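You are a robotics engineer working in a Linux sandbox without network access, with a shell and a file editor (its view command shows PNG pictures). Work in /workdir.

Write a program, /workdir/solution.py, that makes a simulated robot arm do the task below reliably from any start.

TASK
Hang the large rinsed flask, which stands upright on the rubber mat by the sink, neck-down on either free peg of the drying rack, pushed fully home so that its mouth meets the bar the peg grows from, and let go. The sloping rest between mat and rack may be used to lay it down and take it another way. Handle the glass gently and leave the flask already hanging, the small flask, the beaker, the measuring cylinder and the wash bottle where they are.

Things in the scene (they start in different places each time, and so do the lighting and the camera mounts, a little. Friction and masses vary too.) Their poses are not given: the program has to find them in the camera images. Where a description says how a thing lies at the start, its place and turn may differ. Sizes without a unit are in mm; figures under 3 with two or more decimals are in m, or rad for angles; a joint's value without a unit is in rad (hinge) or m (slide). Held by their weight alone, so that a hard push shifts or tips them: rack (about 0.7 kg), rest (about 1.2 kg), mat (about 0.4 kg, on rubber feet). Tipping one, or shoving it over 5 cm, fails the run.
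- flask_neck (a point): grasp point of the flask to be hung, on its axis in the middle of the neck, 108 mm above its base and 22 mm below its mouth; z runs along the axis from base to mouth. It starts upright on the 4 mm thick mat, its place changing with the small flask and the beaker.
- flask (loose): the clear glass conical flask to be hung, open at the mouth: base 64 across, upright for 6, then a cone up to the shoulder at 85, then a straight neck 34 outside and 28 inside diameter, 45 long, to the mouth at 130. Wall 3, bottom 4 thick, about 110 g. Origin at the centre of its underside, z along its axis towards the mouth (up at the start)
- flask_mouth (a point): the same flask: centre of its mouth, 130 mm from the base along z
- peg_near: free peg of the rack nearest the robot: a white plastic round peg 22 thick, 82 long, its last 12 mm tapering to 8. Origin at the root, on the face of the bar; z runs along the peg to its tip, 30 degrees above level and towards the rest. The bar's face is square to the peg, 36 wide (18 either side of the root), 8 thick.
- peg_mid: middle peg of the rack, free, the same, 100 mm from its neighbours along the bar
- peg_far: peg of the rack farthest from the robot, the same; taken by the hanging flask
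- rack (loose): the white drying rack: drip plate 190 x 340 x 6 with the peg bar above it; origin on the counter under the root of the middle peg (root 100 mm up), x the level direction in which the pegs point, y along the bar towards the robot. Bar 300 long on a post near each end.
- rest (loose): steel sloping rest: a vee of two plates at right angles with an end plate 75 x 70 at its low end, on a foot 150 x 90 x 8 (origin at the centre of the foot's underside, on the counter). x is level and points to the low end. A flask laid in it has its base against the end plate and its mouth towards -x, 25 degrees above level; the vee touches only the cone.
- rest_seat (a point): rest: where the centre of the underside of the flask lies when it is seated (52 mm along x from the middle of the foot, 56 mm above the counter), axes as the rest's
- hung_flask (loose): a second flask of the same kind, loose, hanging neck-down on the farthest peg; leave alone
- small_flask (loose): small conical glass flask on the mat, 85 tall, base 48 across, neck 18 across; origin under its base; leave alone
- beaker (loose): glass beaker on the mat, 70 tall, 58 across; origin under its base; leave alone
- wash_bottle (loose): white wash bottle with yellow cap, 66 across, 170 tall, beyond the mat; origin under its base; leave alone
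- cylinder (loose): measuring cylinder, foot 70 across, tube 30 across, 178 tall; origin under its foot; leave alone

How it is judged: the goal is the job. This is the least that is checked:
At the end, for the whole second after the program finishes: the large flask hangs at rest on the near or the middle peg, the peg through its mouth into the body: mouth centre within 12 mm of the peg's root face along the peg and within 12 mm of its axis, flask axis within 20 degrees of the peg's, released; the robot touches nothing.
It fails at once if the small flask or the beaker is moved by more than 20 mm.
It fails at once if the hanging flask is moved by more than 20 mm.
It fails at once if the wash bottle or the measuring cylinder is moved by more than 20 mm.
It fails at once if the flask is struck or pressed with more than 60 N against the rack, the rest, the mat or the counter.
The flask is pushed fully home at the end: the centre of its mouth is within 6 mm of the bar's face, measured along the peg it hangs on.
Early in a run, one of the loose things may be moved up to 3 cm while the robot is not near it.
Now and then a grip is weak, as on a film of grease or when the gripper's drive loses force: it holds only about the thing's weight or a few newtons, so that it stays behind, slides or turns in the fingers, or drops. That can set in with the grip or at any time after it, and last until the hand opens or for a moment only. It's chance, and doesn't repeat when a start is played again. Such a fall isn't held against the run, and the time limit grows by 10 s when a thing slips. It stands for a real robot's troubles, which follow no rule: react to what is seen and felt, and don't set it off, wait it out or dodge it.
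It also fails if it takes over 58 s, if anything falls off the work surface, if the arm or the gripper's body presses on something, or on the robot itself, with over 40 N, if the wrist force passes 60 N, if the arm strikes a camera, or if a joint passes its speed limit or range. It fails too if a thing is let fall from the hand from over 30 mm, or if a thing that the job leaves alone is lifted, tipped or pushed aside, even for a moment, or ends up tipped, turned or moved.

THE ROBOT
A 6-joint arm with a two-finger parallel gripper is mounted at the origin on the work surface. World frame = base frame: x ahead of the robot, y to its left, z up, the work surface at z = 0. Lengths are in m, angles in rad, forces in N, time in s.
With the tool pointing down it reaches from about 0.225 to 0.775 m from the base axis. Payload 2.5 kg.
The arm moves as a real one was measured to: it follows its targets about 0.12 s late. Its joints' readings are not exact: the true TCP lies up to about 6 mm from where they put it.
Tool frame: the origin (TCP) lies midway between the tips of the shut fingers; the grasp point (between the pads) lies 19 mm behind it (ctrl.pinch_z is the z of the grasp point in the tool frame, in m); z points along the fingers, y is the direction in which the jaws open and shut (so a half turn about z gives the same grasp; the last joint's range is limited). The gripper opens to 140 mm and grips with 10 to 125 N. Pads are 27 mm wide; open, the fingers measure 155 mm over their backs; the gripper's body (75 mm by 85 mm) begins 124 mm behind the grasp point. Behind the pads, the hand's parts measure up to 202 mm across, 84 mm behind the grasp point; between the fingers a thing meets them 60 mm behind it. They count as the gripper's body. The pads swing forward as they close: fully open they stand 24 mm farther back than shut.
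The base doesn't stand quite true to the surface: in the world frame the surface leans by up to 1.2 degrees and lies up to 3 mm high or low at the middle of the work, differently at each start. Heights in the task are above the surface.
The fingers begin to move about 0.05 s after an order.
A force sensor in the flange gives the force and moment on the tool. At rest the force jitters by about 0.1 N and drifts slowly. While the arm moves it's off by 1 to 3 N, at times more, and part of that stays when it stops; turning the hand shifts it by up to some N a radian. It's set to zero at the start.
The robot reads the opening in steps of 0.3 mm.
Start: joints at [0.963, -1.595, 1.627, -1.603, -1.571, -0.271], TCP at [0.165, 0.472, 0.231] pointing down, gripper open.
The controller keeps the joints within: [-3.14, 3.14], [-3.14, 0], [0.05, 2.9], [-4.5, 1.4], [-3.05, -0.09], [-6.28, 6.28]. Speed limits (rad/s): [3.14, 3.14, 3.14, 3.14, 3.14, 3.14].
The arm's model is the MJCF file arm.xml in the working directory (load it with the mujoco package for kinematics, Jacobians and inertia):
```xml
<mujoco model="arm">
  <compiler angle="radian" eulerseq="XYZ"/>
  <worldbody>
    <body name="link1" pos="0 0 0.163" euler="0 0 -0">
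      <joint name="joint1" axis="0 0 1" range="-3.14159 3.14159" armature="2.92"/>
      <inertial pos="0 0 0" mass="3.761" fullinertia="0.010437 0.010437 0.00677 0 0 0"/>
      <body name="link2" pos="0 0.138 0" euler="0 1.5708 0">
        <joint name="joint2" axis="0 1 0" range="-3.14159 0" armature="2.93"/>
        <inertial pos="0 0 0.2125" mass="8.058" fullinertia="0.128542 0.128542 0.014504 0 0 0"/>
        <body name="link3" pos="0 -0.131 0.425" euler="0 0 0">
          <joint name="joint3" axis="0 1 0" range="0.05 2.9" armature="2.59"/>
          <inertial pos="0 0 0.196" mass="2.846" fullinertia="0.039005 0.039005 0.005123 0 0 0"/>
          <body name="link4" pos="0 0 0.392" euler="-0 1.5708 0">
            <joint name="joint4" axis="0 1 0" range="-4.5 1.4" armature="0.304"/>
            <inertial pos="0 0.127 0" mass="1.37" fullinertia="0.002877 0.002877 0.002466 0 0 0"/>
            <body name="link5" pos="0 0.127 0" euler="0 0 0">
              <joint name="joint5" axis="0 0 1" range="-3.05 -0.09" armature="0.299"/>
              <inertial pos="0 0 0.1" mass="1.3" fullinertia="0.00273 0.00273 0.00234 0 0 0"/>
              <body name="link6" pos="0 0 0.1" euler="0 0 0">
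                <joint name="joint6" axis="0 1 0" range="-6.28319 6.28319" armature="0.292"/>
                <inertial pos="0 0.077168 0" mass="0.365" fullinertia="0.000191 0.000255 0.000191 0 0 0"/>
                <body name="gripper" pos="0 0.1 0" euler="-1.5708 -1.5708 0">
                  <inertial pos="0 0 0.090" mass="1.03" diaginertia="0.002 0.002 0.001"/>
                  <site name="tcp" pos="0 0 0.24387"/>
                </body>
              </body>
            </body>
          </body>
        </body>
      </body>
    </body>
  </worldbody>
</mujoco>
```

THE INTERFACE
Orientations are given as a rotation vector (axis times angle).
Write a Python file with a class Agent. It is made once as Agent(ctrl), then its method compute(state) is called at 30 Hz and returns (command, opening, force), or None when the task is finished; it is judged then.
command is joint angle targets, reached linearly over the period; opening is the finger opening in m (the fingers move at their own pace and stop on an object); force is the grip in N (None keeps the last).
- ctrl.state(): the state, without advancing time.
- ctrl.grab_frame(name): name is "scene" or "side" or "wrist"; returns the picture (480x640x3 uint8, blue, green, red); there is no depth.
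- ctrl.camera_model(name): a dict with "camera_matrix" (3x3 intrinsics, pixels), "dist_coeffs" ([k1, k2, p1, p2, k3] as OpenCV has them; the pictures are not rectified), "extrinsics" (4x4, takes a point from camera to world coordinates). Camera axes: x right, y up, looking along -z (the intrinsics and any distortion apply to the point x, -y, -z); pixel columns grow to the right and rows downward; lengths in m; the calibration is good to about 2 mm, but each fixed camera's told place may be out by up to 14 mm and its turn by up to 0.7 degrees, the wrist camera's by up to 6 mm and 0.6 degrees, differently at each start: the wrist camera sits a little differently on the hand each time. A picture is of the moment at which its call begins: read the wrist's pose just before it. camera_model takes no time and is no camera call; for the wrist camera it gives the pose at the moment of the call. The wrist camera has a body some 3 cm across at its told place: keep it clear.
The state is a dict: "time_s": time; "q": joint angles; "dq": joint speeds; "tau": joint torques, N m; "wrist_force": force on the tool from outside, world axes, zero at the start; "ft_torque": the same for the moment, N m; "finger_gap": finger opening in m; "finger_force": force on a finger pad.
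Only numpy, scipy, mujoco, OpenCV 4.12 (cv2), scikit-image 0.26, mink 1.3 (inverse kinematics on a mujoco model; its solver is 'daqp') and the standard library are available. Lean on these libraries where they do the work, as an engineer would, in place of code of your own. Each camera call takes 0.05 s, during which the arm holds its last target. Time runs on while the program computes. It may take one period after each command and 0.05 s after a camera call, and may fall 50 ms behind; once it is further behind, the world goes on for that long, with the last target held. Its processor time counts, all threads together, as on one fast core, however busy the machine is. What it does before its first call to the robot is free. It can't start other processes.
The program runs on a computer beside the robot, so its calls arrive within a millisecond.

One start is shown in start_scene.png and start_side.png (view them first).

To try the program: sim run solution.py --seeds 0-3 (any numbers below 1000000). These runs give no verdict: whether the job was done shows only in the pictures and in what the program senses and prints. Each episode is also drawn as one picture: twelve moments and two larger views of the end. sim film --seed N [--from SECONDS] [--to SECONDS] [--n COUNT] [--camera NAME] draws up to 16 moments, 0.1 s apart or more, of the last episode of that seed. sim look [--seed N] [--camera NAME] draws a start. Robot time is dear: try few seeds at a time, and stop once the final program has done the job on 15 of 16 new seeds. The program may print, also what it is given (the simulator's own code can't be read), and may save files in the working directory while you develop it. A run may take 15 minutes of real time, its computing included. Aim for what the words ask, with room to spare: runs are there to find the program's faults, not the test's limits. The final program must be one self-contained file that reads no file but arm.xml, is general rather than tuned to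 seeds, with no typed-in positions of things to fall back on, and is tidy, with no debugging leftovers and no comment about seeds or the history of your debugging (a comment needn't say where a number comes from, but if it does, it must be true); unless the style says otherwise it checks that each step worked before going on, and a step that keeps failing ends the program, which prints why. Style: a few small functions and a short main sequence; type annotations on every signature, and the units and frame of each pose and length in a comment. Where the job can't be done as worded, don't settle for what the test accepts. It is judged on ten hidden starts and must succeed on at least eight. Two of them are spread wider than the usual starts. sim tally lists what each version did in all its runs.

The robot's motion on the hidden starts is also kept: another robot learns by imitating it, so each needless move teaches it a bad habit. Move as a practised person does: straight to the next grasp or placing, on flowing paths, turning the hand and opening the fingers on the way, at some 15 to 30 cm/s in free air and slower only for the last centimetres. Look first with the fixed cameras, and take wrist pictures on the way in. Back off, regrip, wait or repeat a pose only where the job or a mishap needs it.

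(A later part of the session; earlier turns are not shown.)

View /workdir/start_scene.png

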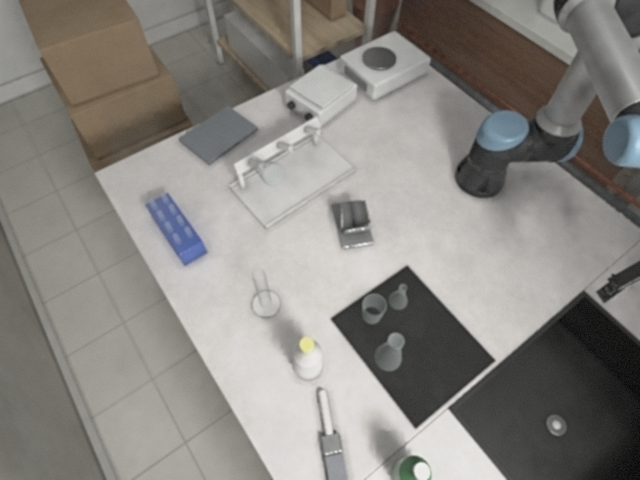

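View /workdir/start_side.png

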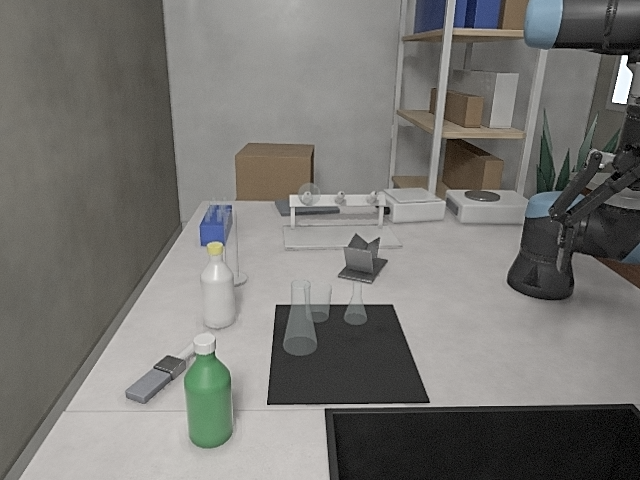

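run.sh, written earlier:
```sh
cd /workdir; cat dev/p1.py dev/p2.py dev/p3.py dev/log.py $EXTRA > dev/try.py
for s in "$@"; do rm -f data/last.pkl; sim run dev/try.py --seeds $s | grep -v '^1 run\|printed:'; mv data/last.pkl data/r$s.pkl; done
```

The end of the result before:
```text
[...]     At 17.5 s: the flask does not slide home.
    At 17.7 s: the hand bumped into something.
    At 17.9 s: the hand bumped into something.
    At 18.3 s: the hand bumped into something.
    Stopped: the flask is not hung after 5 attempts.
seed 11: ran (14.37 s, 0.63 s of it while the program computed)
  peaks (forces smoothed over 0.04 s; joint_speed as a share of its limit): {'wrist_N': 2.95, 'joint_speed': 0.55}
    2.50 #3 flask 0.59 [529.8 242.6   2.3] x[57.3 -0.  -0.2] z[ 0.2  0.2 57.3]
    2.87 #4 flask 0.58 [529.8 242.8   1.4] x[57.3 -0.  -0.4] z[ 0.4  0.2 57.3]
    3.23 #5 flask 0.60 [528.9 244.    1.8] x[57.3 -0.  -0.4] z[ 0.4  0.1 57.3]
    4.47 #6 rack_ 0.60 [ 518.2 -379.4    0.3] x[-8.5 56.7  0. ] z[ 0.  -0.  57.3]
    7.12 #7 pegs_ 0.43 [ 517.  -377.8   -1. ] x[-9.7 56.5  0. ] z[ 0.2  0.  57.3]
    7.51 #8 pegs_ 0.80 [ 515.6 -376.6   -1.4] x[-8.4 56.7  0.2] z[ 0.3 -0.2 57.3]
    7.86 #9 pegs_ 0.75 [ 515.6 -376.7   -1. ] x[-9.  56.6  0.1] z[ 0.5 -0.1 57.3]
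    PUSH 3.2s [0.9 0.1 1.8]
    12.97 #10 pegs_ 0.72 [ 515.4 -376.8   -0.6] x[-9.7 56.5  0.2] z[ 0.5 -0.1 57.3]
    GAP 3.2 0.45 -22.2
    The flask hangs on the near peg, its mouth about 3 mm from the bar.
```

```bash
cd /workdir; mkdir -p data/old; cp data/r*.pkl data/old/; cat > dev/v2.py <<'E'
from v import *
import solution as S
class C:
    pinch_z=-.0188
    def __init__(s,d): s.d=d
    def state(s): return s.d['st']
    def camera_model(s,n): return s.d[n][0]
    def grab_frame(s,n): return s.d[n][1]
def masked(L,i):
    p,m,c,st=L['pics'][i];r=Robot(C(dict(st=st,wrist=(m,p))));r.mount=L['mount'];v=r.look();v.im=cv2.undistort(p,m['camera_matrix'],m['dist_coeffs']);return r,v
def enh(v):
    g=v.grey;e=np.clip(128+10*(g-cv2.medianBlur(np.uint8(g),21))+.4*(g-128),0,255).astype('u1');e=cv2.cvtColor(e,8);e[(v.gradient==0).all(2),0]=200;v.im=e;return v
E
cat > dev/t10.py <<'E'
from v2 import *
def lip(eyes):
    p,a=ring(.128,.0158,80);k=p[0,:,0]<0;p,a=p[:,k],a[:,k];b=.0019*unit(np.cross(a,p-eyes[:,None]));return join((p+b,a),(p-b,a))
def base(e): return ring(0,.032,60)
def fl(e): return flanks(e,FLASK_PROFILE,(11,6))
both=lambda e: join(lip(e),base(e),fl(e))
G=np.arange(-.002,.04,.0005);I=[]
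for s in (0,2,3,4,5,6,7,10,11):
    L=load(s);r,v=masked(L,10);rk=[f[3] for f in L['fits'] if f[0]=='pegs_outline'][2]
    rk2,_=track([v],pegs_outline,rk,(0.004, 0.004, 0), 0, (0.003, 0.003, 0.001, 0.003, 0.003, 0.01));o=''
    for R in (rk,rk2):
      mn=pose(.108*Z);P=np.array([on_peg(R,g)@mn@pose(turn=-np.radians(7)*Y)@inv(mn) for g in G])
      for ol in (flask_outline,lip,base,both): m=match([v],ol,P,.5);o+=f' {G[m.argmax()]*1000:5.1f}({m.max():.2f})'
      o+=' |'
    print(s,o);I.append(draw(enh(v),[(flask_outline,P[9])],3,(120,200)))
sheet(I,5,'pics/a.png')
E
python dev/t10.py
```

View /workdir/pics/a.png

```text
0    4.0(0.47)   4.5(0.23)   2.0(0.40)   4.0(0.34) |   3.5(0.46)   4.0(0.21)   2.0(0.40)   3.5(0.32) |
2    1.5(0.35)   4.0(0.22)   3.0(0.32)   4.0(0.28) |   4.0(0.42)   4.0(0.22)   3.0(0.37)   4.0(0.32) |
3    5.0(0.45)   3.0(0.27)   2.0(0.43)   3.0(0.37) |   1.5(0.44)   5.0(0.27)   3.0(0.42)   5.0(0.35) |
4    3.5(0.45)   3.5(0.27)   4.0(0.31)   4.0(0.35) |   4.5(0.46)   5.0(0.25)   5.0(0.31)   5.0(0.35) |
5   -1.0(0.44)  -2.0(0.23)   3.0(0.43)   2.5(0.33) |   1.5(0.43)  -2.0(0.16)   2.0(0.42)   2.0(0.31) |
6    3.0(0.55)   4.5(0.23)   2.0(0.48)   4.0(0.38) |   2.0(0.55)   3.5(0.24)   1.0(0.49)   3.0(0.39) |
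7    2.0(0.35)   1.5(0.21)   2.5(0.41)   1.5(0.29) |   3.0(0.40)  -1.5(0.23)   2.0(0.43)   3.0(0.32) |
10    3.0(0.55)  -1.0(0.21)   3.5(0.42)   3.5(0.38) |   5.0(0.54)   1.0(0.21)   5.0(0.41)   5.0(0.37) |
11    2.5(0.35)  -2.0(0.20)   1.5(0.43)  -2.0(0.26) |   3.0(0.45)  -1.5(0.19)   1.5(0.55)  -1.0(0.33) |
```

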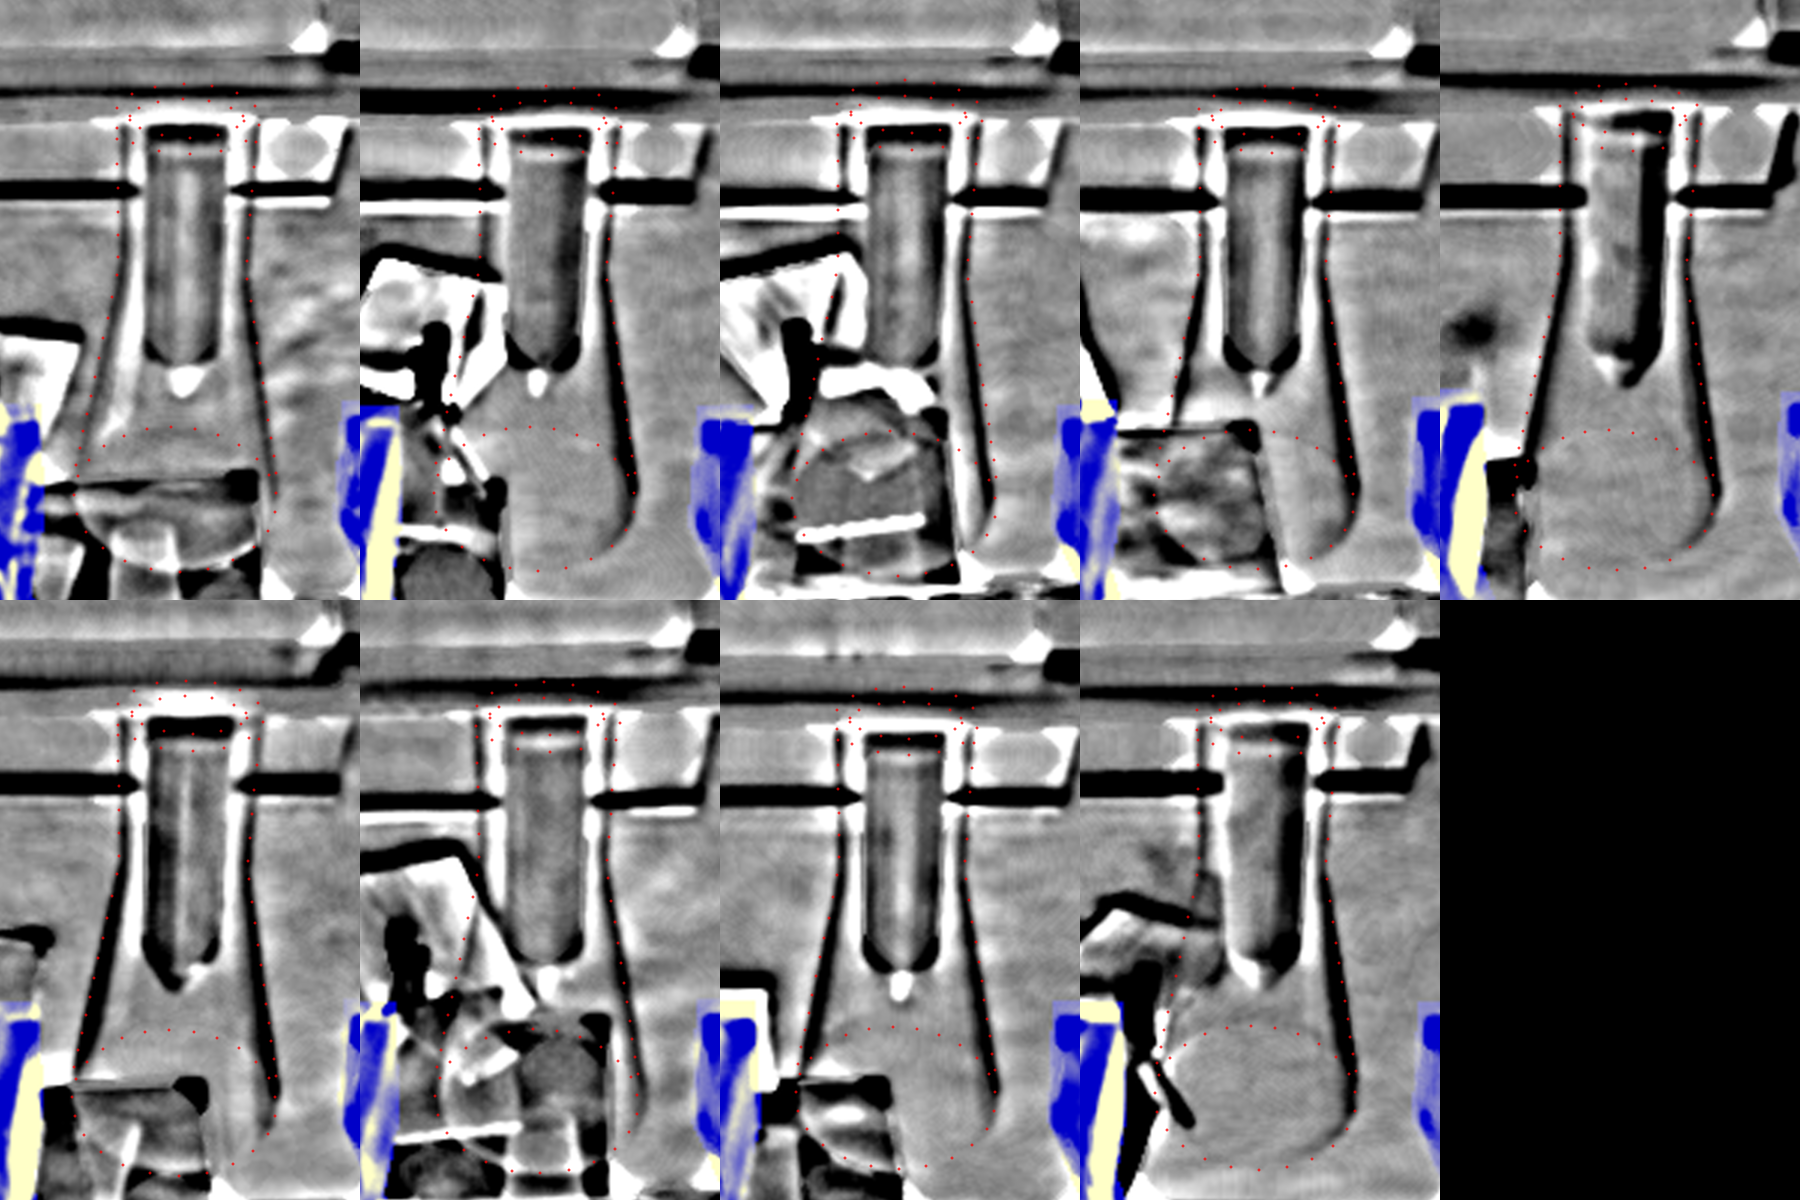

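```bash
cd /workdir; python dev/v.py 3; python dev/fz.py 3 22.8 33 6; sim film --seed 3 --from 23 --to 33 --n 16 --camera side; sim tally
```

View /workdir/pics/a.png

```text
22.88 [ 407.4 -127.3  159.2] [0. 0. 0. 0. 0.] 0.0 0.0315 44.0
23.33 [ 407.9 -127.8  158.8] [-0.2 -0.7 -0.4 -0.2  0.1] 0.0 0.0315 44.0
23.63 [ 408.3 -136.4  153.2] [-0.5 -0.6 -0.3  0.2 -0. ] 0.0 0.0315 44.1
23.88 [ 405.1 -144.5  148.2] [-0.4  0.  -0.1  0.4  0.1] 0.0 0.0315 44.1
24.18 [ 404.9 -144.9  148.5] [0.1 0.2 0.5 0.6 0. ] 0.0 0.0315 44.0
24.38 [ 404.8 -144.8  164.1] [0.3 0.1 1.1 0.7 0.1] 0.0 0.0315 44.0
24.58 [ 406.1 -142.3  205.7] [ 0.9  0.2 -1.3  1.   0.3] 0.0 0.0315 44.0
24.78 [ 417.3 -113.7  242.8] [-0.2  0.  -1.8 -0.4  0.5] 0.0 0.0315 44.0
24.98 [435.  -66.1 250.6] [-1.5  0.5  1.4 -1.9  0.8] 0.0 0.0315 44.0
25.18 [453.7 -18.2 250.1] [-0.4 -1.8 -0.5 -4.3  1. ] 0.0 0.0315 44.0
25.38 [473.5  29.2 248.2] [-0.8 -0.9  0.1 -7.   0.9] 0.0 0.0315 44.1
25.58 [493.6  76.4 246.4] [-3.5  0.2  0.1 -9.7 -0. ] 0.0 0.0315 44.1
25.78 [508.  111.7 245.1] [ -2.5  -0.1   0.2 -10.5  -0.2] 0.0 0.0315 44.1
25.98 [516.5 133.1 244. ] [ -2.3   0.5   2.3 -10.6  -0.2] 0.0 0.0315 44.1
26.18 [521.5 145.9 243.3] [ -2.1  -0.2   1.1 -10.7  -0.2] 0.0 0.0315 44.1
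26.43 [524.8 154.5 242.9] [ -1.9   0.1   0.9 -10.7  -0.3] 0.0 0.0315 44.1
26.63 [525.3 155.4 231.8] [ -2.    0.3   0.3 -10.5  -0. ] 0.0 0.0315 44.1
26.83 [525.3 155.4 196.8] [ -2.2  -0.4   0.5 -10.7  -0. ] 0.0 0.0315 44.1
27.03 [525.1 155.4 167.1] [ -1.7   0.3   1.6 -10.7  -0.1] 0.0 0.0315 44.1
27.23 [525.  155.4 149.1] [ -2.5   0.3   1.2 -10.7  -0.1] 0.0 0.0315 44.1
27.43 [525.  155.4 138.4] [ -2.6   0.7   1.7 -10.6  -0. ] 0.0 0.0315 44.1
27.68 [525.  155.4 133. ] [ -1.8   0.6   1.3 -10.6  -0.1] 0.0 0.0315 44.1
27.88 [525.1 155.4 132.3] [ -1.7   0.4   0.8 -10.6  -0. ] 0.0 0.0315 44.1
28.08 [525.1 155.4 129.5] [ -2.    0.4   1.2 -10.6  -0. ] 0.0 0.0315 44.1
28.28 [525.1 155.4 126.5] [ -1.8   0.2   0.9 -10.6  -0.1] 0.0 0.0315 44.1
28.48 [525.1 155.4 123.5] [ -2.3   0.1   0.8 -10.6  -0.1] 0.0 0.0315 44.1
28.68 [525.1 155.3 120.5] [-1.7  0.1  0.5 -9.7 -0.1] 0.0 0.0315 44.1
28.88 [525.1 155.3 117.6] [-1.6  0.   1.1 -9.9 -0.1] 0.0 0.0315 44.1
29.08 [525.1 155.3 114.5] [ -1.5   0.3   0.7 -10.   -0.1] 0.0 0.0315 44.1
29.28 [525.1 155.3 111.5] [ -1.9   0.5   0.5 -10.1  -0.1] 0.0 0.0315 44.1
29.48 [525.1 155.3 108.5] [ -1.8  -0.1   0.6 -10.2  -0.1] 0.0 0.0315 44.1
29.68 [525.1 155.3 105.5] [ -1.6  -0.1   0.7 -10.2  -0.1] 0.0 0.0315 44.1
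29.88 [525.1 155.4 102.5] [ -1.4   0.    0.6 -10.2  -0.1] 0.0 0.0315 44.1
30.08 [525.1 155.4  99.5] [ -2.    0.1   0.8 -10.3  -0.1] 0.0 0.0315 44.1
30.28 [525.1 155.4  96.5] [ -1.6   0.5   0.7 -10.3  -0.1] 0.0 0.0315 44.1
30.48 [525.1 155.4  93.5] [ -1.6   0.6   1.4 -10.4  -0.1] 0.0 0.0315 44.1
30.68 [525.1 155.4  90.5] [ -1.9   0.2   0.9 -10.2  -0.1] 0.0 0.0315 44.1
30.88 [525.  155.3  89. ] [ -1.4   0.2  -0.7 -10.3  -0. ] 0.0418 0.0358 0.0
31.08 [525.1 155.4  89.5] [ -1.7   0.3  -0.6 -10.3  -0. ] 0.0572 0.0511 0.0
31.28 [525.1 155.4  89.5] [ -1.8   0.4  -0.7 -10.3  -0. ] 0.07 0.0665 0.0
31.48 [524.9 155.3  94.4] [ -2.5   0.    1.2 -10.5  -0. ] 0.07 0.07 0.0
31.68 [525.2 155.4 120.1] [ -2.1  -0.3  -0.3 -10.3  -0.1] 0.07 0.07 0.0
31.88 [525.3 155.4 144. ] [ -2.2   0.3   0.2 -10.3   0. ] 0.07 0.07 0.0
32.08 [525.2 155.4 158.5] [ -1.8   0.8   0.3 -10.3  -0. ] 0.07 0.07 0.0
32.28 [525.1 155.4 167. ] [ -2.    0.3  -0.1 -10.3   0. ] 0.07 0.07 0.0
32.53 [525.  155.6 169.1] [ -1.2   1.1  -0.4 -10.   -0. ] 0.07 0.07 0.0
32.73 [522.4 159.6 158.3] [ -0.5   0.2  -0.5 -10.2   0. ] 0.07 0.07 0.0
32.93 [519.8 163.5 142.6] [ -0.5   0.4  -0.2 -12.1   0. ] 0.07 0.07 0.0
picture: /workdir/pics/part_0_3.png
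version 1, dev/grab.py: 12 runs, on seeds 0-11; peak wrist force 0 N, highest fall 0 mm, largest shift of a thing to be left alone 0 mm
version 2, dev/ex.py: 1 runs, on seeds 1; peak wrist force 5 N, highest fall 0 mm, largest shift of a thing to be left alone 0 mm
version 3, dev/try.py: 1 runs, on seeds 1; peak wrist force 9 N, highest fall 148 mm, largest shift of a thing to be left alone 0 mm
version 4, dev/try.py: 4 runs, on seeds 1,6,8-9; peak wrist force 4 N, highest fall 4 mm, largest shift of a thing to be left alone 0 mm
version 5, dev/try.py: 3 runs, on seeds 0,2,6; peak wrist force 4 N, highest fall 3 mm, largest shift of a thing to be left alone 0 mm
version 6, dev/try.py: 6 runs, on seeds 3-5,7,10-11; peak wrist force 33 N, highest fall 9 mm, largest shift of a thing to be left alone 23 mm
The program as it stands hasn't run.
```

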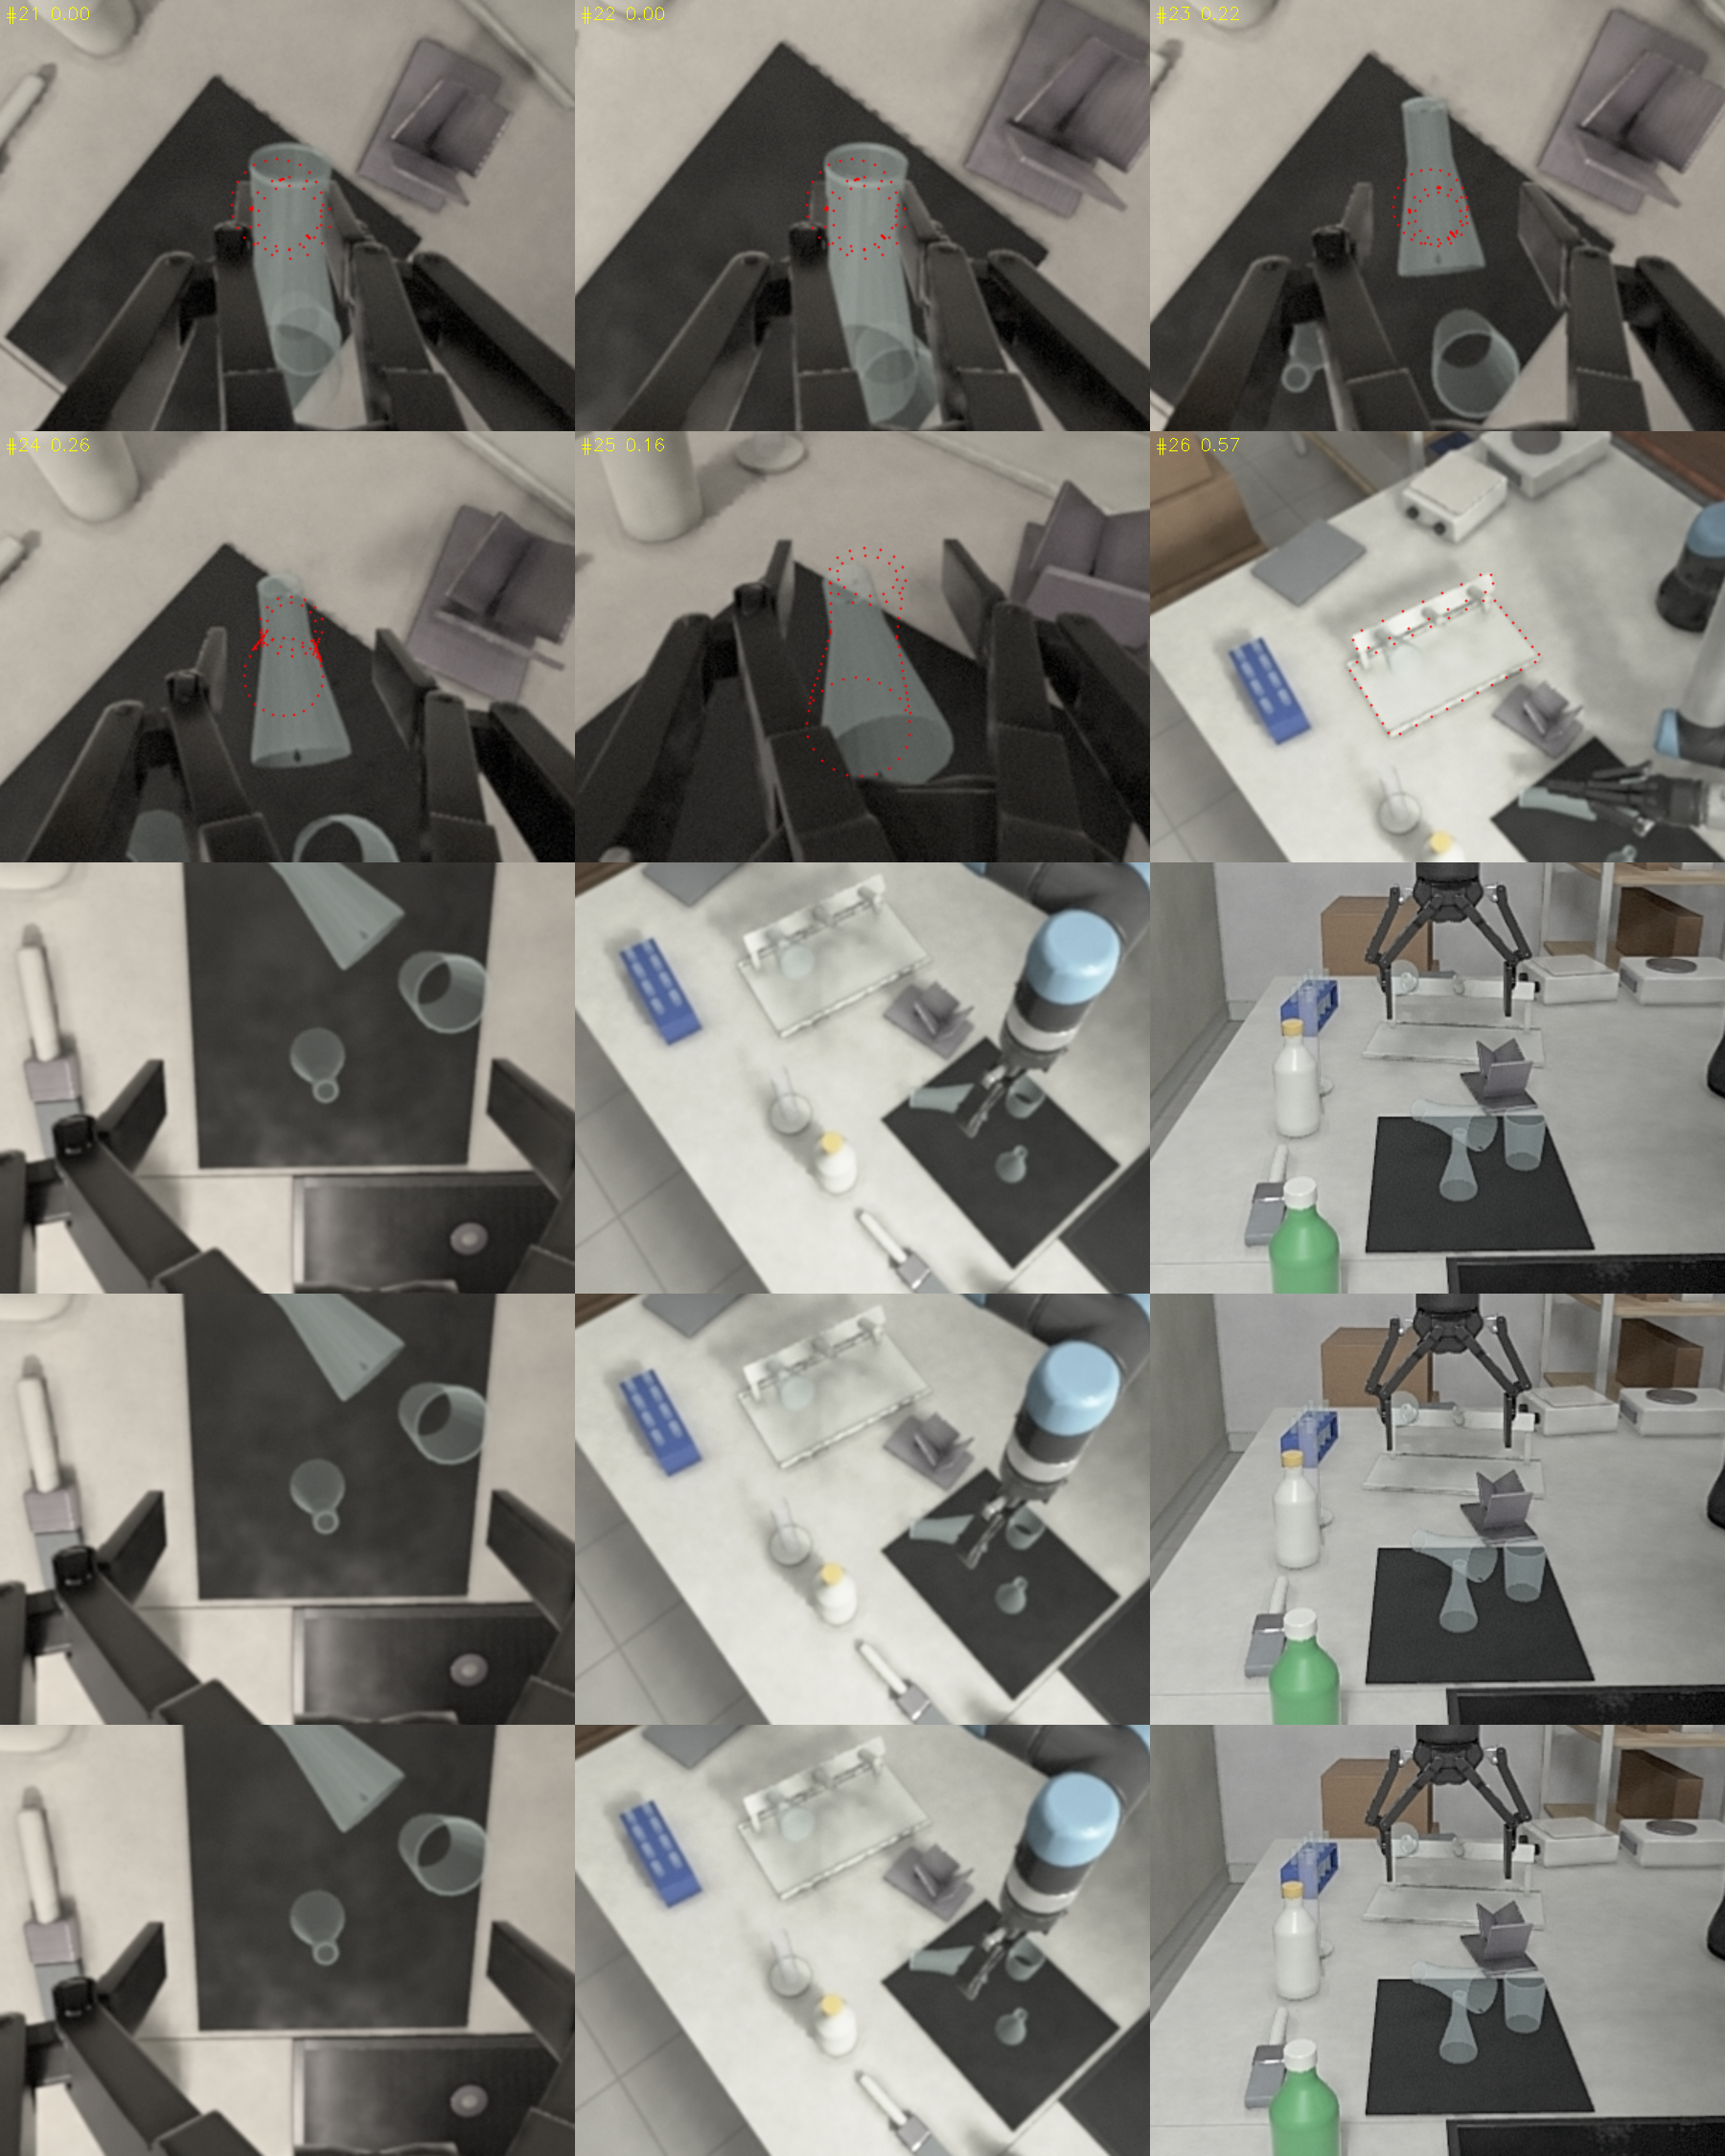

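```bash
cd /workdir; cat > dev/ed.py <<'E'
import re
s=open('solution.py').read()
def rep(a,b):
    global s
    assert s.count(a)==1,(s.count(a),a); s=s.replace(a,b)
def fn(name,text):
    global s
    a=s.index(f'\ndef {name}(')+1;b=s.index('\n\n\n',a);s=s[:a]+text.strip('\n')+s[b:]
def save(): open('solution.py','w').write(s)
E
PYTHONPATH=dev python - <<'E'
from ed import *
rep("HOME = 0.0045  # largest gap accepted once the flask has been let go","HOME = 0.0055  # largest gap accepted from the last picture, which reads about 1 mm high\nSAG = np.radians(7)  # tilt of a hanging flask, from the play between neck and peg")
rep('''    parts = []
    for (z0, r0)''','''    from_side = (distance > 0.35 * np.abs(eyes[:, 2]))[:, None, None]  # end-on there are no such lines
    parts = []
    for (z0, r0)''')
rep("np.broadcast_to(unit(along), points.shape)","np.broadcast_to(unit(along) * from_side, points.shape)")
rep('''            raise Mishap("the wrist camera does not find the flask")
    yield from robot.follow(path)
''','''            raise Mishap("the wrist camera does not find the flask")
    yield from robot.follow(path)
    scene.flask = facing_hand(scene.flask) @ pose(SIGHT_OFFSET)
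''')
fn('grip','''
def grip(robot: Robot, scene: Scene) -> Steps:
    """Close gently on the neck. While the first grip builds, see whether the rack has been moved."""
    yield from robot.fingers(0.044, 0.2)
    yield from robot.fingers(0.028, 0.06)
    robot.opening = 0.0
    yield from robot.wait(0.1)
    if scene.spot is None:
        scene.spot = pose(scene.flask[:3, 3])
        rack, score = track([robot.look_fixed("scene")], rack_outline, scene.rack, (0.05, 0.05, 0), 0.12,
                            (0.01, 0.01, 0.001, 0.002, 0.002, 0.04))
        if score > 0.3:
            scene.rack = rack
    yield from robot.wait(0.07)
    if not robot.grips_neck():
        raise Mishap("the fingers did not close on the neck")
    scene.held = inv(robot.target) @ scene.flask
''')
fn('gap_seen','''
def gap_seen(robot: Robot, scene: Scene) -> float | None:
    """Gap between the bar and the mouth of the flask hanging on the near peg; None if not there."""
    view, gaps, mid_neck = robot.look(2), np.arange(-0.004, 0.05, 0.0005), pose(0.108 * Z)
    poses = np.array([on_peg(scene.rack, gap) for gap in gaps]) @ mid_neck @ pose(turn=-SAG * Y) @ inv(mid_neck)
    whole, base = (match([view], outline, poses) for outline in (flask_outline, base_outline))
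    i = np.argmax(whole + 3 * base)  # the base shows best how far along the peg the flask is
    if whole[i] < 0.2:
        return None
    scene.flask = poses[i]
    return gaps[i]
''')
rep("def rack_outline",'''def base_outline(eyes: Array) -> tuple[Array, Array]:
    return ring(0, BASE_RADIUS, 60)


def rack_outline''')
fn('resting_poses','''
def find_fallen(view: View, centre: Array) -> tuple[Pose, float]:
    """The best match for a flask that stands, lies flat or lies in the rest near a point."""
    headings = np.radians(np.arange(0, 360, 9))
    attitudes = np.concatenate([pose(MAT_HEIGHT * Z)[None],
                                swivel(pose(0.036 * Z, np.radians(97) * Y), Z, headings),
                                swivel(pose(0.060 * Z, np.radians(65) * Y), Z, headings)])
    attitudes[:, :2, 3] = -0.06 * attitudes[:, :2, 2]  # turn about the flask's middle
    poses = spread(attitudes, centre[0] + span(0.21, 0.007), centre[1] + span(0.21, 0.007))
    scores, found = match([view], flask_outline, poses, 2.0), []
    for _ in range(10):
        guess = poses[scores.argmax()]
        found.append(track([view], flask_outline, guess, (0.006, 0.006, 0), 0.08, [0.006] * 3 + [0.05] * 3))
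        scores[(norm((poses - guess)[:, :3, 3], axis=1) < 0.025) & (poses[:, :3, 2] @ guess[:3, 2] > 0.9)] = -1
    return max(found, key=lambda pair: pair[1])
''')
fn('find_again','''
def find_again(robot: Robot, scene: Scene) -> Steps:
    """Look down on where the flask was lost, then on either side, until it is seen."""
    robot.opening = WIDE_OPEN
    for aside in (0, 0.16, -0.16):
        centre = apply(scene.flask, 0.05 * Z) * (1, 1, 0) + aside * Y
        lookout = pose(centre + 0.27 * Z + 0.08 * Y, -np.pi / 2 * Z) @ pose(turn=np.pi * X)
        yield from robot.follow(Path(robot.target, lookout, leave=max(0, 0.2 - robot.target[2, 3]) * Z))
        yield from robot.wait(0.2)
        flask, score = find_fallen(robot.look(4), centre)
        if score > 0.4:
            scene.flask = flask
            return
    raise Failure("the flask is nowhere to be seen")
''')
rep('''    if robot.opening == 0 or norm(robot.target[:3, 3] - apply(scene.flask, GRASP_HEIGHT * Z)) < 0.05:
        yield from let_go(robot, scene)
    if not is_threaded(scene.rack, scene.flask) or gap_seen(robot, scene) is None:
        yield from find_again(robot, scene)
''','''    if scene.held is not None:
        scene.flask, scene.held = robot.hand() @ scene.held, None
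    if is_threaded(scene.rack, scene.flask):
        if robot.opening == 0:
            yield from let_go(robot, scene)
        if gap_seen(robot, scene) is not None:
            yield from regrip_on_peg(robot, scene)
            return
    yield from find_again(robot, scene)
''')
rep("def set_down",'''def regrip_on_peg(robot: Robot, scene: Scene) -> Steps:
    """Take a flask that hangs short of the bar and bring it in line with the peg again."""
    yield from robot.follow(Path(robot.target, grasp_pose(scene.flask, SIDE_DIP), arrive=0.03 * Z))
    yield from grip(robot, scene)
    gap = mouth_on_peg(scene.rack, scene.flask)[2]
    yield from robot.follow(Path(robot.target, on_peg(scene.rack, gap + 0.005) @ inv(scene.held)))
    yield from robot.wait(0.2)


def set_down''')
save()
E
python - <<'E'
s=open('dev/log.py').read()
s=s.replace("_A=Agent","""_ff=find_fallen
def find_fallen(v,c):
    global fit
    k=fit;fit=_fit;r=_ff(v,c);fit=k;LOG['fits'].append(('flask_outline',[(v.id,v.camera)],c,r[0],r[1]));print('FALLEN #%d %.2f'%(v.id,r[1]),ps(r[0]));return r
_A=Agent""")
open('dev/log.py','w').write(s)
E
cat > dev/tam.sh <<'E'
# seed start duration opening
cd /workdir; cat > dev/tam.py <<F
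def TAMPER(r,st,c): return (c[0],$4,10.) if $2<st['time_s']<$2+$3 and c[1]==0 else c
F
EXTRA=dev/tam.py bash dev/run.sh $1 | grep -v 'pads_\|survey\|#[3-6] '
E
bash dev/tam.sh 3 4.2 1 0.036; bash dev/tam.sh 7 6.0 .3 0.0335;  bash dev/tam.sh 10 7.0 .4 0.037
```

```text
seed 3: ran (22.26 s, 2.91 s of it while the program computed)
  peaks (forces smoothed over 0.04 s; joint_speed as a share of its limit): {'wrist_N': 7.29, 'joint_speed': 0.54}
    At 5.3 s: the flask slipped out of the fingers.
    FALLEN #7 0.56 [524.6 156.6  10.7] x[57.1  4.6  1.6] z[-1.6 -0.4 57.3]
    10.22 #8 flask 0.51 [524.1 156.7  10. ] x[57.1  4.6  1.6] z[-1.6 -0.1 57.3]
    10.77 #9 flask 0.70 [523.9 156.6   6.3] x[57.1  4.6  1.4] z[-1.4 -0.2 57.3]
    11.22 #10 flask 0.60 [524.  156.6   6. ] x[57.1  4.6  1.3] z[-1.3 -0.2 57.3]
    15.00 #11 pegs_ 0.43 [ 474.9 -278.7   -4. ] x[ 7.3 56.8  0.1] z[-0.1 -0.1 57.3]
    15.35 #12 pegs_ 0.75 [ 474.8 -278.7   -4.1] x[ 7.9 56.8  0.4] z[-0.4 -0.3 57.3]
    15.75 #13 pegs_ 0.75 [ 475.4 -278.4   -3.9] x[ 8.1 56.7  0.6] z[-0.9 -0.5 57.3]
    PUSH 3.2s [-1.   0.6  1.4]
    GAP 1.5 0.42 -23.6
    The flask hangs on the near peg, its mouth about 1 mm from the bar.
seed 3 drawn, picture: /workdir/pics/film_28_3.png
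seed 7: ran (13.61 s, 0.47 s of it while the program computed)
  peaks (forces smoothed over 0.04 s; joint_speed as a share of its limit): {'wrist_N': 2.83, 'joint_speed': 0.54}
    6.72 #7 pegs_ 0.30 [ 501.9 -273.4   -1. ] x[ 3.7 57.2  0. ] z[-0.2 -0.  57.3]
    7.13 #8 pegs_ 0.62 [ 500.2 -272.7   -1.8] x[ 5.8 57.   0.1] z[-0.1 -0.1 57.3]
    7.59 #9 pegs_ 0.76 [ 500.8 -274.1   -1.4] x[ 5.4 57.   0.5] z[-0.8 -0.4 57.3]
    PUSH 2.8s [ 0.  -0.   1.8]
    GAP 3.0 0.37 -23.5
    The flask hangs on the near peg, its mouth about 3 mm from the bar.
seed 7 drawn, picture: /workdir/pics/film_29_7.png
seed 10: stopped at 13.70 s: the arm or the gripper's body pressed on something with over 40 N (gripper body on hung_flask_c19) (13.7 s, 2.11 s of it while the program computed)
  peaks (forces smoothed over 0.04 s; joint_speed as a share of its limit): {'wrist_N': 3.8, 'joint_speed': 0.6}
    6.82 #7 pegs_ 0.40 [ 440.5 -381.     3.7] x[ 5.3 57.1  0. ] z[-0.1 -0.  57.3]
    7.17 #8 HOLD [47.1 -0.  98.4] x[ 52.3  -0.  -23.3] z[-23.3  -0.  -52.3] False
    At 7.2 s: the flask has shifted in the fingers.
    7.42 #9 HOLD [92.8 -0.  47. ] x[ 27.3  -0.  -50.4] z[-50.4  -0.  -27.3] False
    At 7.7 s: the flask slipped out of the fingers.
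    FALLEN #10 0.40 [ 561.6 -248.1   37.2] x[  0.7   5.6 -57. ] z[ -5.1 -56.8  -5.6]
    12.22 #11 flask 0.44 [ 553.2 -234.7   48.2] x[  0.9   8.  -56.7] z[ -5.7 -56.4  -8. ]
    12.47 #12 flask 0.35 [ 548.  -224.5   55.3] x[  0.8   7.3 -56.8] z[ -5.3 -56.6  -7.3]
    12.79 #13 flask 0.41 [ 554.8 -213.8   65.1] x[  0.8   6.9 -56.9] z[ -5.2 -56.6  -6.9]
seed 10 drawn, picture: /workdir/pics/film_30_10.png
mv: cannot stat 'data/last.pkl': No such file or directory
```

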